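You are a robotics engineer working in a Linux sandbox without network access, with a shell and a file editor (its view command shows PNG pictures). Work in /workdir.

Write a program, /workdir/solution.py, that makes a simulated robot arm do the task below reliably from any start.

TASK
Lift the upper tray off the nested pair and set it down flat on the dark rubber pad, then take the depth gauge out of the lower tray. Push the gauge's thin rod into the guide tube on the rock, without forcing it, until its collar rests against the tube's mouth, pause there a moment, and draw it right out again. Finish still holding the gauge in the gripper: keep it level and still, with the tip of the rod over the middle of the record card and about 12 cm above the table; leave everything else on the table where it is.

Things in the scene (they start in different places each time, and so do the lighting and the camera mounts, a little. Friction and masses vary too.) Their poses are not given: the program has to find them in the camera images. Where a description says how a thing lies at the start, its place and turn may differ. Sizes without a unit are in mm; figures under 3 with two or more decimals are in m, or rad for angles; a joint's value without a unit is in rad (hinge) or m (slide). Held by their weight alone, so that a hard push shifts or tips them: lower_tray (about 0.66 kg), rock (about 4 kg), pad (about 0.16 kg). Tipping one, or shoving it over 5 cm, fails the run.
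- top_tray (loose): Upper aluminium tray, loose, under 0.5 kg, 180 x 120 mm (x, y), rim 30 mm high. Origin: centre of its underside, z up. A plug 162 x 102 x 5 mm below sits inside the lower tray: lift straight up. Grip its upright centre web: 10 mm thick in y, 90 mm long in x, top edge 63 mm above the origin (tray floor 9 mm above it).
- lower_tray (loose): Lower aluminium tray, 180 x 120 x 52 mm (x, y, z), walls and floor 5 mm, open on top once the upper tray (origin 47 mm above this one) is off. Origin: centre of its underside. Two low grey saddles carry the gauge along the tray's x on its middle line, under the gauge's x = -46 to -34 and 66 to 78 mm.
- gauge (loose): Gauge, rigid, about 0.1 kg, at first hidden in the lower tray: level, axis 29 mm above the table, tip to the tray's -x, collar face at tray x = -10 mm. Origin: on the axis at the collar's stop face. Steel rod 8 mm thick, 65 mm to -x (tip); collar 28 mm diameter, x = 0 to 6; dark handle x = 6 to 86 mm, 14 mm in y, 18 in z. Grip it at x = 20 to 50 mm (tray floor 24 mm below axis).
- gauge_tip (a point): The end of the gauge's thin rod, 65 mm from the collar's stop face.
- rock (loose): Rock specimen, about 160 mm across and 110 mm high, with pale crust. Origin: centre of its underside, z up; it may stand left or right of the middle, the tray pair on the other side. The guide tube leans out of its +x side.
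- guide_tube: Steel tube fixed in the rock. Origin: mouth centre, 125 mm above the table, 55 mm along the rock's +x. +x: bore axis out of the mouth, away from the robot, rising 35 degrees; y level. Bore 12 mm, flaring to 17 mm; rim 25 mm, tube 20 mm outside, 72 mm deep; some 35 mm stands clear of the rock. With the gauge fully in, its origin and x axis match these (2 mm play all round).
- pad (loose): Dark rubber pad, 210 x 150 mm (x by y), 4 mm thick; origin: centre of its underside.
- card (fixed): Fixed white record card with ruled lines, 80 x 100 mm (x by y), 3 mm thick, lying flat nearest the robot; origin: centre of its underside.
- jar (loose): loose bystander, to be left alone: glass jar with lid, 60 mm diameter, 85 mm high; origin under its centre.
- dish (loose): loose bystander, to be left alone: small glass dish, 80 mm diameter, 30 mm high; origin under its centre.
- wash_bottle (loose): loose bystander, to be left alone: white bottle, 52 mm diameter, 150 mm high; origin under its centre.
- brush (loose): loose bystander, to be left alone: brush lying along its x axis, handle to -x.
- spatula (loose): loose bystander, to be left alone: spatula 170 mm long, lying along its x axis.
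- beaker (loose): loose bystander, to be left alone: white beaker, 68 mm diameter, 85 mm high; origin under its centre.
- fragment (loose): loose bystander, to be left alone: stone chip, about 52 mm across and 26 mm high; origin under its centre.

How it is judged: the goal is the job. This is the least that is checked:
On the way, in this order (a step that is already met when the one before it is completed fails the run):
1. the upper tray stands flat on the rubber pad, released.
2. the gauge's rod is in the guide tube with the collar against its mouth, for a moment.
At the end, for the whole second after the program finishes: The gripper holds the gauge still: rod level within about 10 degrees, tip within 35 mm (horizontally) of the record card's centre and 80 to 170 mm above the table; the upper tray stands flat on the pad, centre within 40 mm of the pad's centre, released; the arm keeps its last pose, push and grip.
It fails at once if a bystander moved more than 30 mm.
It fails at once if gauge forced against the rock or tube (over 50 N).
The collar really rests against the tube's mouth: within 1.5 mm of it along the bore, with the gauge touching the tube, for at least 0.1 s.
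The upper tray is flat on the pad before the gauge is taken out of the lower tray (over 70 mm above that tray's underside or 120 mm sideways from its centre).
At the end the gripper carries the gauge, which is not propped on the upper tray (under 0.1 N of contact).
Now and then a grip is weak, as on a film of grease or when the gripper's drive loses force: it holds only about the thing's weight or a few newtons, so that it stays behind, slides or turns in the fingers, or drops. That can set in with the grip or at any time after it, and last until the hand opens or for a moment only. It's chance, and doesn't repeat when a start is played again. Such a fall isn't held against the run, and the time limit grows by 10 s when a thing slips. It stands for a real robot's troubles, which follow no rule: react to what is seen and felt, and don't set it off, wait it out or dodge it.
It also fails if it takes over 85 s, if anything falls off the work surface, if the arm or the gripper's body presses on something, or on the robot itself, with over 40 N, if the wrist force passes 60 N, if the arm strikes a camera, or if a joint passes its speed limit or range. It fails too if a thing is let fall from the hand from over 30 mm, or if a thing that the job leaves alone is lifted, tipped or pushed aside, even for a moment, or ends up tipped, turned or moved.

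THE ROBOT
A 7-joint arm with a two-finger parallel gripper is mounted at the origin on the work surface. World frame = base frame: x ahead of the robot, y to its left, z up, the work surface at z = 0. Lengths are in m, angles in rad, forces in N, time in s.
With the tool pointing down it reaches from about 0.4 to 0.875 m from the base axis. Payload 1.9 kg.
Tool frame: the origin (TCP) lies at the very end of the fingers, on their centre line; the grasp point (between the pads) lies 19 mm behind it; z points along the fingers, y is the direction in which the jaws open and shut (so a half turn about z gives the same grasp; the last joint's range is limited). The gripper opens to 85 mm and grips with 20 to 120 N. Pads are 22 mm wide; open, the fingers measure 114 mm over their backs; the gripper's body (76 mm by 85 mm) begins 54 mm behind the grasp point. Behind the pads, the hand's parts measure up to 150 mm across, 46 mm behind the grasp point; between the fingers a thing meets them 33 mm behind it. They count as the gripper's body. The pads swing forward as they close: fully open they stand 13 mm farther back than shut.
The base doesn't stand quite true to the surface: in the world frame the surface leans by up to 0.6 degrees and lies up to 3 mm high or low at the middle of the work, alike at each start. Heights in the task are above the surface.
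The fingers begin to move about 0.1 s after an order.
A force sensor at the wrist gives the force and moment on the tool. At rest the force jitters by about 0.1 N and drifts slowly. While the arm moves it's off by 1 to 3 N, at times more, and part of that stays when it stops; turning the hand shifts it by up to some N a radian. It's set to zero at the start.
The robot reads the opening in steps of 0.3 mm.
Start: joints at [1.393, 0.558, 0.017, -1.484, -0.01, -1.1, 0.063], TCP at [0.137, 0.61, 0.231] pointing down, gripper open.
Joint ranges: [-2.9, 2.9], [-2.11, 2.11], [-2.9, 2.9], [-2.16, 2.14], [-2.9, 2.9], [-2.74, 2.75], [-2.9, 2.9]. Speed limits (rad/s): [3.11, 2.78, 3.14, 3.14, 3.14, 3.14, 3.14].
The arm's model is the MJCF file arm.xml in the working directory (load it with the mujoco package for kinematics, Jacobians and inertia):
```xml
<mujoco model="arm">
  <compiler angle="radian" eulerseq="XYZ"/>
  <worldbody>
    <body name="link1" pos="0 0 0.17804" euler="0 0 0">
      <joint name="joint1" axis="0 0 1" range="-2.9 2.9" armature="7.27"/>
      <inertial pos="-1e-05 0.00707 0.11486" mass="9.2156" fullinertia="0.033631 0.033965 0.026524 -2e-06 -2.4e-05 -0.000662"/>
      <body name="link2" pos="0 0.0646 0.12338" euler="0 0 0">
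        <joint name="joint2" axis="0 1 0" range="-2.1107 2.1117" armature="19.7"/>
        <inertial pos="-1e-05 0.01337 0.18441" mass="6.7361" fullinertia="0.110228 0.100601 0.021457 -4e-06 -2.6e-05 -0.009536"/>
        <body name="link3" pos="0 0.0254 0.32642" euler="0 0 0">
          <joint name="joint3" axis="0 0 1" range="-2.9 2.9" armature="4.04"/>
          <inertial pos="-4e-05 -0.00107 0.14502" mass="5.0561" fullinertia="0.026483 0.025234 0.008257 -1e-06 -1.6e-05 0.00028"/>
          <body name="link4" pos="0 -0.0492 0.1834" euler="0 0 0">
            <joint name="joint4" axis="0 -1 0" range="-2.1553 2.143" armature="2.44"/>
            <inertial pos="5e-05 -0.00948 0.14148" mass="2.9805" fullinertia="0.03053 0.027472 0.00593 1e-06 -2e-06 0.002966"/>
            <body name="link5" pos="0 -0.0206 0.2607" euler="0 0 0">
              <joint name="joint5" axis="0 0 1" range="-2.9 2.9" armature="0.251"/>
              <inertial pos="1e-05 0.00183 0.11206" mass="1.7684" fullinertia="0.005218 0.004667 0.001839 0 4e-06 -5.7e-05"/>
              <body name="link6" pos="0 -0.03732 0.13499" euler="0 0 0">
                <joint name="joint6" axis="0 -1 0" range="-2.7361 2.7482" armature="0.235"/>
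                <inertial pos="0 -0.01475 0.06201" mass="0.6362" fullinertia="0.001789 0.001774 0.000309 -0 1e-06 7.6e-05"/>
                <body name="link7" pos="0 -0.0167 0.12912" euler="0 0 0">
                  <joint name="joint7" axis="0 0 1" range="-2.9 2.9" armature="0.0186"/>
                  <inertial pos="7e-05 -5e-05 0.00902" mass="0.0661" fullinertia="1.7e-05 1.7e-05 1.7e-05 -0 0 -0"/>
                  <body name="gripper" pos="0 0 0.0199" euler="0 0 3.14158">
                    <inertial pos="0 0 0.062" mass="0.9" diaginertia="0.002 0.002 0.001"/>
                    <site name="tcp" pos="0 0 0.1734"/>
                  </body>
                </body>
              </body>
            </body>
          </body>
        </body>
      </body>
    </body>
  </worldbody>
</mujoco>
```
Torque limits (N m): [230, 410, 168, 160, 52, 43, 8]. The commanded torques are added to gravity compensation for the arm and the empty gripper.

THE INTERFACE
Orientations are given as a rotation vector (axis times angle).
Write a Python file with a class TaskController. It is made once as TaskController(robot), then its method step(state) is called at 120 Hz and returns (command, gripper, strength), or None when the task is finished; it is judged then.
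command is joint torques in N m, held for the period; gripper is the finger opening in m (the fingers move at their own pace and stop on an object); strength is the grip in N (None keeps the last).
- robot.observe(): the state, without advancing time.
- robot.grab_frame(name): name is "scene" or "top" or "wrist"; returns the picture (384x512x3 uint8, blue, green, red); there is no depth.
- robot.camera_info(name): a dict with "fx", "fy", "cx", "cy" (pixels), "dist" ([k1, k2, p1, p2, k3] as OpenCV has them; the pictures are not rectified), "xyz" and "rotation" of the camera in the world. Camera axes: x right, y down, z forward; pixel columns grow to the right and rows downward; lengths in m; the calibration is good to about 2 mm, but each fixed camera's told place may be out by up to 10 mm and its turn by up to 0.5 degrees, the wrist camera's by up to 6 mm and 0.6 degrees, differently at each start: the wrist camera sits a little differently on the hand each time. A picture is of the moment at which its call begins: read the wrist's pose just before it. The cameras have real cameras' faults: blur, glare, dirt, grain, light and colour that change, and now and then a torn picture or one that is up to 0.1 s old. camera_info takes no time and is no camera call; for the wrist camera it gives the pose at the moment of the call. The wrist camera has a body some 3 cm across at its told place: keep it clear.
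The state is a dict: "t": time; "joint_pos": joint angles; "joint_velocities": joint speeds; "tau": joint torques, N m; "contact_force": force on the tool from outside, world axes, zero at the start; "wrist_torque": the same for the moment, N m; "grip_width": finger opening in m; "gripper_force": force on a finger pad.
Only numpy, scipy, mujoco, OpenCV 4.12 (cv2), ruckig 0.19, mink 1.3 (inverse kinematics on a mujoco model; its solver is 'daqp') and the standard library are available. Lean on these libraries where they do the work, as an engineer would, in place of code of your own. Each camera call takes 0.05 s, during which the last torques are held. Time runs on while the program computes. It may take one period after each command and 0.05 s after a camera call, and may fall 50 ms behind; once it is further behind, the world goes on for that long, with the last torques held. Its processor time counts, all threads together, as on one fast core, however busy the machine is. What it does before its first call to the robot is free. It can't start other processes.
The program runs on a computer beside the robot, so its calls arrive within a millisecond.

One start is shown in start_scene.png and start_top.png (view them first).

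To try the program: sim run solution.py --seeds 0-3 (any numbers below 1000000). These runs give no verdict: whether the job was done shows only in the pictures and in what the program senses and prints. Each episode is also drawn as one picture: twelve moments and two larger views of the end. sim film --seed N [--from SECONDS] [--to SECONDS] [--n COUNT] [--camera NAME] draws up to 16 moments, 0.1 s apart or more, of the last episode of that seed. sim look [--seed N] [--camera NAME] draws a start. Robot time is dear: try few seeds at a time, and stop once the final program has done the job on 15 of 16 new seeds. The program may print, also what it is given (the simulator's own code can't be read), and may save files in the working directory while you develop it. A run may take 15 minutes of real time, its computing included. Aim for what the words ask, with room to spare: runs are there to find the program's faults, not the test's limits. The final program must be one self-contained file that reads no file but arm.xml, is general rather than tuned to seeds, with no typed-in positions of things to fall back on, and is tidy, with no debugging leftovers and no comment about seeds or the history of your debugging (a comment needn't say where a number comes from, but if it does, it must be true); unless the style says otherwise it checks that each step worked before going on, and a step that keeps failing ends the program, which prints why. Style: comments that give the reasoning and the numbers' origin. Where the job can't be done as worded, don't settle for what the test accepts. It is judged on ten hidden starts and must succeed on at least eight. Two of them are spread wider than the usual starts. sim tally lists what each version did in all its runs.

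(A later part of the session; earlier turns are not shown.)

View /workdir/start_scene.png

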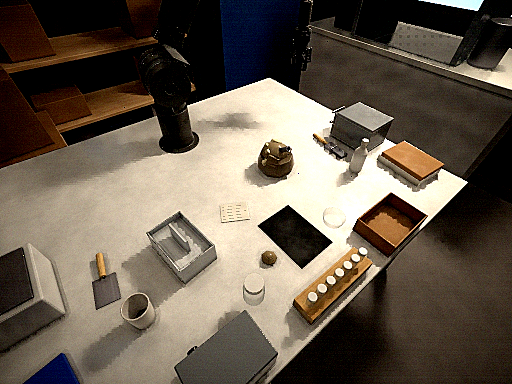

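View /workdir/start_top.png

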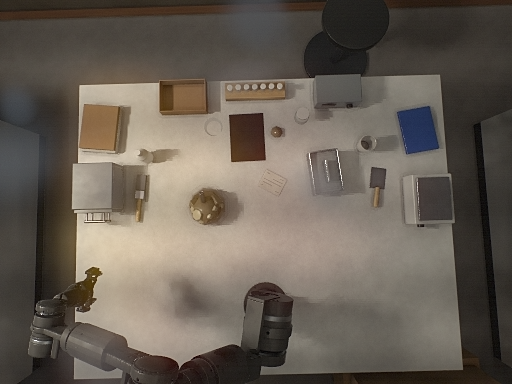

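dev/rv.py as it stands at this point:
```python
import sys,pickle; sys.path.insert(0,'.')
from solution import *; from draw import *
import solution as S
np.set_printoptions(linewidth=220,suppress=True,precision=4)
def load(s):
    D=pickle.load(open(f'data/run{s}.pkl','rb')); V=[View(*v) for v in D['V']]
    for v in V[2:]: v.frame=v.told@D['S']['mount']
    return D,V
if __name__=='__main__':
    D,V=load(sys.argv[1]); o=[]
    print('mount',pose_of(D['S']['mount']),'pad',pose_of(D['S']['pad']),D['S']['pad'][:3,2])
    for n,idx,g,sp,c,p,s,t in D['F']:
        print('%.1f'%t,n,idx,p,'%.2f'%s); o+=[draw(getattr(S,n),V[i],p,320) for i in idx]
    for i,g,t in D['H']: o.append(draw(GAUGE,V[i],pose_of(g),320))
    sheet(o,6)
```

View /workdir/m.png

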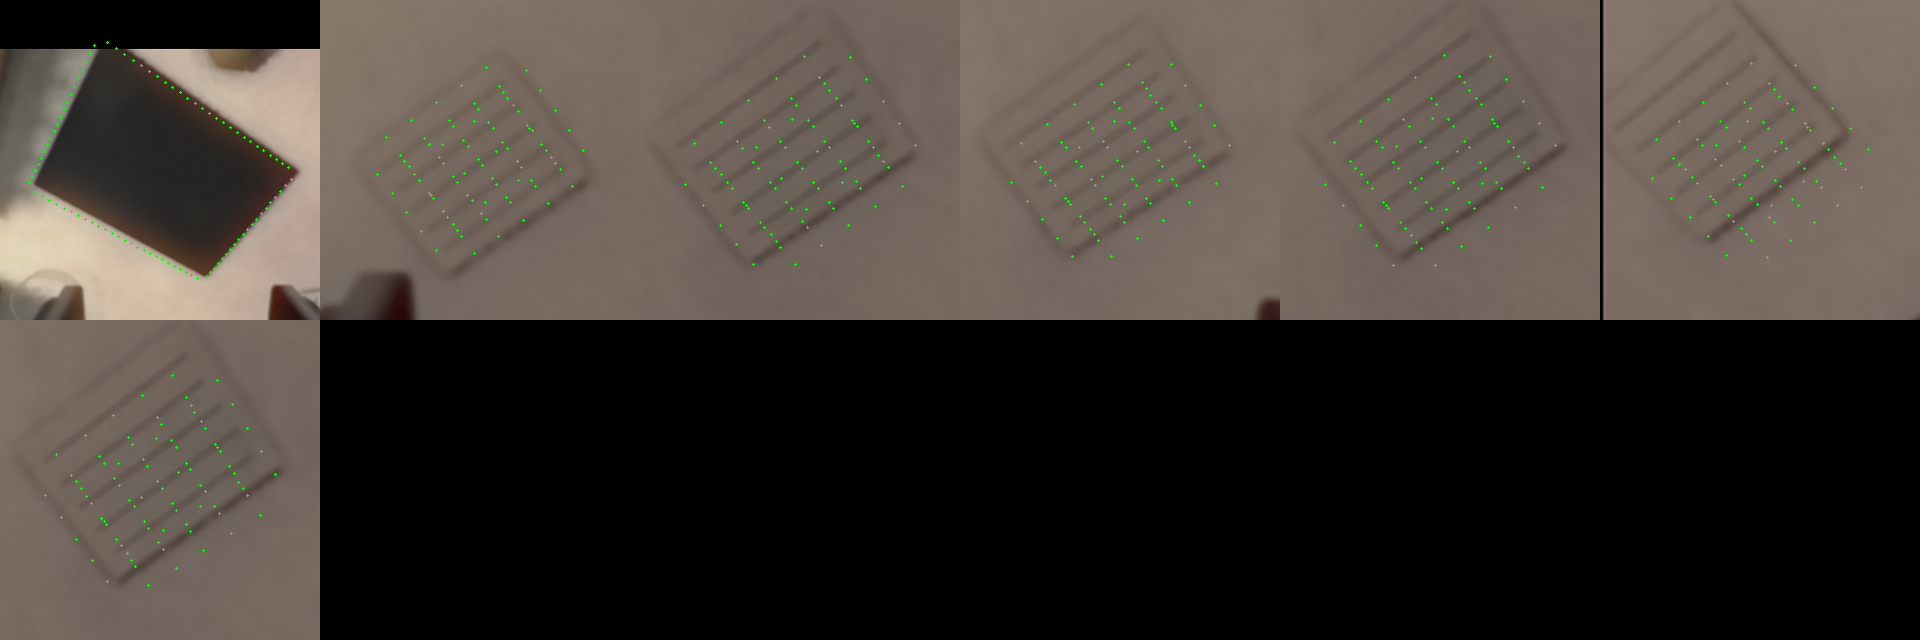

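```bash
cd /workdir; cat > dev/t2.py <<'E'
from rv import *
D,V=load(1); L=D['L']
np.set_printoptions(precision=2)
for r in L[::30]: print('%.2f'%r[0],r[1:8]*1e3,r[24:31],r[16:19])
x,y=np.meshgrid(np.arange(-.08,.08,.0004),np.arange(-.08,.08,.0004))
o=[]
for i in (2,7,9):
    T=frame(.4515,.0985,0,.63); P=np.dstack([x,y,0*x])@T[:3,:3].T+T[:3,3]
    g=sample(V[i].channels['grey'],V[i].project(P)); o.append(cv2.cvtColor(cv2.resize(cv2.normalize(g,None,0,255,cv2.NORM_MINMAX).astype('u1'),(512,384)),cv2.COLOR_GRAY2BGR))
    from scipy.signal import find_peaks
    print((find_peaks(-g[150:250].mean(0),prominence=.01)[0]-200)*.4)
sheet(o+[D['V'][i][1] for i in range(2,7)],4)
E
python dev/t2.py
```

View /workdir/m.png

```text
0.00 [0. 0. 0. 0. 0. 0. 0.] [ 1.39  0.56  0.02 -1.48 -0.01 -1.1   0.06] [0.14 0.61 0.23]
0.75 [-0.12 -0.08 -0.32 -0.35  3.76  0.49  4.24] [ 1.38  0.54  0.01 -1.52 -0.01 -1.09  0.07] [0.15 0.6  0.23]
1.00 [ 0.18  0.1  -0.01 -0.18 -0.07 -0.21  0.25] [ 1.28  0.41 -0.02 -1.69  0.01 -1.02  0.13] [0.2  0.51 0.25]
1.25 [ 0.5   0.11  0.31 -0.52 -4.94 -0.38 -0.03] [ 1.    0.23 -0.03 -1.89  0.01 -0.98  0.17] [0.29 0.36 0.27]
1.50 [ 0.03 -0.25 -0.26  0.8   0.03 -1.79 -2.15] [ 0.56  0.15 -0.04 -1.92 -0.   -1.01  0.12] [0.4  0.19 0.3 ]
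1.75 [-0.46 -0.16  0.15  0.42  1.67  0.31 -0.56] [ 0.24  0.19 -0.03 -1.81 -0.   -1.06  0.08] [0.48 0.06 0.32]
2.00 [-0.31  0.07  0.27  0.3   0.9  -0.03  3.97] [ 0.12  0.23 -0.03 -1.73 -0.   -1.08  0.08] [0.51 0.01 0.33]
2.25 [-0.32  0.21  0.34  0.38  0.78 -0.25  4.66] [ 0.12  0.23 -0.03 -1.73 -0.   -1.08  0.08] [0.51 0.01 0.33]
2.65 [ 0.12 -0.17  0.06 -0.17 -2.22  0.17 -7.92] [ 0.1   0.28 -0.01 -1.7   0.01 -1.09  0.02] [0.53 0.01 0.32]
2.90 [ 0.38 -0.41  0.08 -0.4  -2.85 -0.17  1.45] [ 0.1   0.49  0.01 -1.52 -0.01 -1.16 -0.33] [0.59 0.03 0.26]
3.15 [ 0.2  -0.07 -0.25  0.17  0.23 -0.23 -0.52] [ 0.16  0.73  0.02 -1.27 -0.11 -1.25 -0.68] [0.67 0.05 0.2 ]
3.40 [ 0.13  0.37 -0.45  0.51 -0.4  -0.1  -0.7 ] [ 0.19  0.84  0.02 -1.16 -0.17 -1.28 -0.83] [0.71 0.06 0.17]
3.80 [ 0.1   0.33 -0.51  0.29 -0.05  0.03 -0.51] [ 0.19  0.84  0.02 -1.16 -0.17 -1.28 -0.83] [0.71 0.06 0.17]
4.05 [-0.1  -0.05  0.09 -0.46  2.53  0.53  1.58] [ 0.15  0.79  0.01 -1.23 -0.11 -1.19 -0.89] [0.7  0.05 0.17]
4.30 [ 0.31 -0.03  0.74 -0.13 -0.12 -0.05  0.69] [-0.01  0.68  0.01 -1.42  0.14 -0.98 -1.17] [0.68 0.01 0.17]
4.55 [-0.   -0.24  0.31 -0.19  0.28 -0.46 -0.58] [-0.21  0.64  0.02 -1.53  0.48 -0.91 -1.58] [ 0.66 -0.03  0.17]
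4.80 [-0.42  0.2   0.22 -0.17 -0.   -0.47 -0.69] [-0.29  0.64  0.02 -1.56  0.6  -0.93 -1.73] [ 0.65 -0.05  0.17]
5.20 [-0.43  0.3   0.2  -0.23  0.11 -0.35 -0.55] [-0.29  0.64  0.02 -1.56  0.6  -0.93 -1.73] [ 0.65 -0.05  0.17]
5.45 [-0.18  0.05  0.07 -0.7   0.44  0.32  0.11] [-0.29  0.64  0.02 -1.56  0.6  -0.93 -1.73] [ 0.65 -0.05  0.17]
5.70 [ 0.42 -0.19 -0.62  0.17  1.78  1.59  3.18] [-0.29  0.64  0.02 -1.56  0.6  -0.93 -1.73] [ 0.65 -0.05  0.17]
5.95 [ 0.18 -0.16 -0.28  0.01  0.85  0.05  3.05] [-0.28  0.64  0.02 -1.56  0.61 -0.92 -1.72] [ 0.65 -0.05  0.17]
6.20 [ 0.16 -0.11 -0.14 -0.12  0.68  0.19  0.71] [-0.28  0.63  0.02 -1.57  0.61 -0.91 -1.71] [ 0.65 -0.05  0.17]
6.45 [ 0.1  -0.08 -0.08 -0.12 -0.92  0.12 -0.01] [-0.27  0.63  0.02 -1.58  0.62 -0.89 -1.69] [ 0.65 -0.04  0.17]
6.70 [ 0.11 -0.07 -0.14 -0.14  0.27  0.15  0.06] [-0.26  0.62  0.01 -1.6   0.63 -0.87 -1.67] [ 0.65 -0.04  0.17]
6.95 [ 0.08 -0.03 -0.07 -0.14  0.24  0.15  0.09] [-0.25  0.61  0.01 -1.62  0.64 -0.84 -1.63] [ 0.65 -0.04  0.17]
7.20 [ 0.06 -0.06 -0.1  -0.07  0.19  0.11  0.1 ] [-0.24  0.6   0.   -1.64  0.65 -0.8  -1.59] [ 0.65 -0.03  0.17]
7.45 [ 0.06 -0.07 -0.13 -0.1   0.14  0.13  0.1 ] [-0.22  0.58 -0.   -1.67  0.67 -0.75 -1.53] [ 0.65 -0.03  0.17]
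7.70 [ 0.16 -0.01 -0.13 -0.13  0.13  0.12  0.06] [-0.19  0.57 -0.01 -1.7   0.67 -0.7  -1.46] [ 0.65 -0.02  0.17]
7.95 [ 0.1  -0.11 -0.09 -0.09  0.47  0.12  0.07] [-0.16  0.55 -0.01 -1.73  0.68 -0.64 -1.38] [ 0.65 -0.02  0.17]
8.20 [ 0.11 -0.1  -0.08 -0.11 -5.07 -0.03  0.17] [-0.13  0.54 -0.02 -1.76  0.68 -0.57 -1.27] [ 0.65 -0.01  0.17]
8.45 [ 0.06 -0.01 -0.18 -0.13  0.13  0.22  0.13] [-0.08  0.52 -0.03 -1.79  0.65 -0.5  -1.14] [ 0.65 -0.    0.17]
8.70 [ 0.11 -0.05 -0.14 -0.12 -0.33  0.16  0.03] [-0.03  0.51 -0.03 -1.82  0.6  -0.42 -0.97] [0.65 0.01 0.17]
8.95 [ 0.1  -0.02 -0.07 -0.17 -0.27  0.25 -0.09] [ 0.03  0.5  -0.04 -1.85  0.5  -0.35 -0.74] [0.65 0.02 0.17]
9.20 [ 0.08 -0.1  -0.22 -0.13 -0.36  0.21 -0.07] [ 0.09  0.5  -0.04 -1.88  0.32 -0.28 -0.42] [0.65 0.03 0.17]
9.45 [ 0.13  0.16 -0.14 -0.11 -0.37  0.21 -0.1 ] [ 0.16  0.5  -0.06 -1.92  0.05 -0.22 -0.  ] [0.65 0.04 0.17]
9.70 [ 0.02  0.11 -0.14 -0.15 -0.33  0.2   0.01] [ 0.23  0.51 -0.08 -1.96 -0.31 -0.19  0.49] [0.65 0.04 0.17]
9.95 [ 0.03  0.18  0.59 -0.05 -0.17 -1.33  0.16] [ 0.25  0.51 -0.07 -1.99 -0.64 -0.21  0.95] [0.65 0.06 0.17]
10.20 [ 0.05  0.02  0.27  0.91  0.14 -0.31  0.31] [ 0.27  0.52 -0.04 -1.99 -0.85 -0.28  1.28] [0.65 0.06 0.17]
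10.45 [0.05 0.04 0.14 0.25 2.07 0.11 0.09] [ 0.3   0.53 -0.03 -1.96 -0.88 -0.36  1.44] [0.66 0.07 0.17]
10.70 [ 0.13  0.02  0.11  0.15  1.46 -0.17  0.16] [ 0.34  0.55 -0.03 -1.93 -0.86 -0.45  1.54] [0.66 0.08 0.17]
10.95 [ 0.08  0.04  0.15  0.08  0.14 -0.12  0.11] [ 0.36  0.57 -0.02 -1.89 -0.83 -0.53  1.63] [0.66 0.09 0.17]
11.20 [ 0.09  0.05  0.12  0.15  0.11 -0.19  0.11] [ 0.39  0.59 -0.02 -1.84 -0.8  -0.6   1.7 ] [0.66 0.1  0.17]
11.45 [ 0.04  0.1   0.13  0.1   0.22 -0.16  0.21] [ 0.41  0.61 -0.01 -1.8  -0.77 -0.67  1.75] [0.66 0.1  0.17]
11.70 [ 0.06  0.07  0.14  0.16  0.16 -0.15  0.22] [ 0.42  0.62 -0.01 -1.76 -0.74 -0.73  1.8 ] [0.66 0.11 0.17]
11.95 [ 0.07  0.08  0.24  0.11  0.2  -0.17  0.15] [ 0.44  0.64 -0.01 -1.72 -0.71 -0.78  1.84] [0.66 0.12 0.17]
12.20 [ 0.04  0.11  0.27  0.15  0.15 -0.18  0.13] [ 0.45  0.66 -0.01 -1.69 -0.69 -0.83  1.88] [0.66 0.12 0.17]
12.45 [-0.01  0.05  0.28  0.15  0.19 -0.2   0.14] [ 0.46  0.67 -0.   -1.66 -0.67 -0.87  1.91] [0.66 0.12 0.17]
12.70 [ 0.1   0.06  0.34  0.15  0.19 -0.14  0.18] [ 0.46  0.68 -0.   -1.64 -0.66 -0.9   1.93] [0.66 0.13 0.17]
12.95 [ 0.06  0.1   0.37  0.1   0.14 -0.2   0.16] [ 0.46  0.69 -0.   -1.62 -0.64 -0.92  1.95] [0.66 0.13 0.17]
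13.20 [ 0.14  0.05  0.31  0.12  0.2  -0.19  0.16] [ 0.47  0.69 -0.   -1.61 -0.64 -0.93  1.96] [0.66 0.13 0.17]
13.45 [ 0.19  0.12  0.54  0.15  0.16 -0.23  0.2 ] [ 0.47  0.7  -0.   -1.6  -0.63 -0.94  1.96] [0.66 0.13 0.17]
13.70 [ 0.34  0.23  0.38  0.2   0.37 -0.23  0.34] [ 0.47  0.7  -0.   -1.6  -0.63 -0.95  1.97] [0.66 0.13 0.17]
13.95 [ 0.58  0.39  0.45  0.48  0.71 -0.58  0.74] [ 0.47  0.7  -0.   -1.59 -0.63 -0.95  1.97] [0.66 0.13 0.17]
14.20 [ 0.34  0.43  0.49  0.57  0.79 -0.67  0.78] [ 0.47  0.7  -0.   -1.59 -0.63 -0.95  1.97] [0.66 0.13 0.17]
14.60 [-0.41 -0.26 -0.13 -0.43 -0.86  2.83 -8.95] [ 0.43  0.69  0.01 -1.58 -0.57 -0.94  1.91] [0.66 0.12 0.17]
14.85 [-0.09  0.03  0.04 -0.05  0.43 -0.66  1.53] [ 0.25  0.69  0.03 -1.46 -0.27 -0.96  1.52] [0.68 0.09 0.17]
15.10 [-0.15 -0.13 -0.58  0.02  0.07 -0.07 -1.38] [ 0.05  0.78  0.03 -1.24  0.07 -1.16  1.15] [0.7  0.04 0.17]
15.35 [-0.27  0.26 -0.45  0.37  0.1  -0.46 -0.4 ] [-0.01  0.83  0.03 -1.13  0.16 -1.28  1.05] [0.71 0.02 0.17]
16.01 [ 0.25 -0.24 -0.48 -0.74 -0.06  0.59 -1.9 ] [-0.01  0.83  0.03 -1.13  0.17 -1.28  1.05] [0.71 0.02 0.17]
16.26 [ 0.02  0.02 -0.13 -0.3  -2.19  0.5   0.92] [ 0.04  0.75  0.01 -1.3   0.14 -1.2   0.89] [0.66 0.04 0.17]
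16.51 [-0.38  0.26 -0.08 -0.11 -0.11 -0.3   0.14] [ 0.16  0.54  0.   -1.7   0.05 -0.97  0.56] [0.55 0.07 0.17]
16.76 [ 0.08  0.03  0.33 -0.21  0.02  0.5  -0.49] [ 0.27  0.38  0.   -1.98  0.   -0.79  0.33] [0.46 0.09 0.17]
17.01 [ 0.41 -0.25  0.48 -0.38 -0.28  0.39 -0.41] [ 0.29  0.36  0.01 -2.03 -0.   -0.76  0.3 ] [0.44 0.1  0.17]
17.46 [ 0.05  0.04 -0.7   0.87  0.73 -1.42  7.95] [ 0.3   0.35  0.   -2.   -0.   -0.79  0.3 ] [0.45 0.11 0.18]
17.71 [-0.03  0.09 -0.52 -0.11  1.57  0.03 -0.15] [ 0.36  0.34  0.   -1.84 -0.   -0.96  0.37] [0.47 0.15 0.23]
17.96 [ 0.31  0.17 -0.46  0.71  1.56 -0.59  0.84] [ 0.38  0.34  0.   -1.8  -0.   -1.    0.38] [0.48 0.16 0.25]
18.52 [-0.29 -0.09  0.1  -0.85 -0.52  1.74 -8.89] [ 0.37  0.34 -0.   -1.83  0.   -0.98  0.38] [0.47 0.15 0.24]
18.77 [-0.    0.01 -0.21 -0.05  0.64 -0.18 -1.29] [ 0.32  0.33 -0.   -2.01  0.   -0.81  0.32] [0.44 0.11 0.19]
19.02 [-0.24  0.13 -0.2  -0.47  0.74  0.63 -0.49] [ 0.3   0.33 -0.   -2.06  0.   -0.74  0.29] [0.43 0.09 0.17]
19.48 [-0.12 -0.07 -0.53  1.2   0.82 -2.22  0.32] [ 0.28  0.33 -0.   -2.06  0.   -0.75  0.27] [0.43 0.09 0.17]
19.73 [ 0.26 -0.06 -0.32  0.12  1.1  -0.46 -0.36] [ 0.11  0.31 -0.   -2.01  0.   -0.82  0.1 ] [0.44 0.01 0.2 ]
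19.98 [-0.11 -0.14  0.84 -0.07  0.59 -0.18 -0.3 ] [-0.13  0.32 -0.   -1.88  0.   -0.94 -0.13] [ 0.47 -0.1   0.23]
20.23 [-0.32  0.12  0.5   0.39  0.18 -0.12 -0.34] [-0.22  0.34 -0.   -1.81  0.   -1.   -0.22] [ 0.48 -0.14  0.24]
20.78 [ 0.09  0.01  0.51 -0.09  0.17  0.19  0.22] [-0.22  0.34 -0.   -1.81  0.   -1.   -0.22] [ 0.48 -0.14  0.24]
21.03 [ 0.31 -0.01 -0.14 -0.6  -0.71  0.51  2.85] [-0.14  0.32  0.   -1.88  0.   -0.94 -0.14] [ 0.47 -0.1   0.23]
21.28 [ 0.1   0.   -0.05 -0.29 -2.   -0.24  0.06] [ 0.08  0.3   0.   -2.02  0.   -0.82  0.09] [0.44 0.   0.2 ]
21.53 [ 0.27  0.03  0.54 -0.1  -2.74  0.37  0.24] [ 0.26  0.31  0.   -2.09  0.   -0.74  0.26] [0.42 0.08 0.17]
21.78 [ 0.3   0.12  0.65 -0.12 -0.01  0.41  0.62] [ 0.28  0.32  0.   -2.09 -0.   -0.74  0.28] [0.42 0.08 0.17]
[-42.4 -28.8 -14.8  -0.8  13.2  27.2  42. ]
[-43.6 -30.  -16.   -2.   12.4  26.4  41.2]
[-43.6 -30.  -15.6  -1.6  12.4  26.4  40.8]
```

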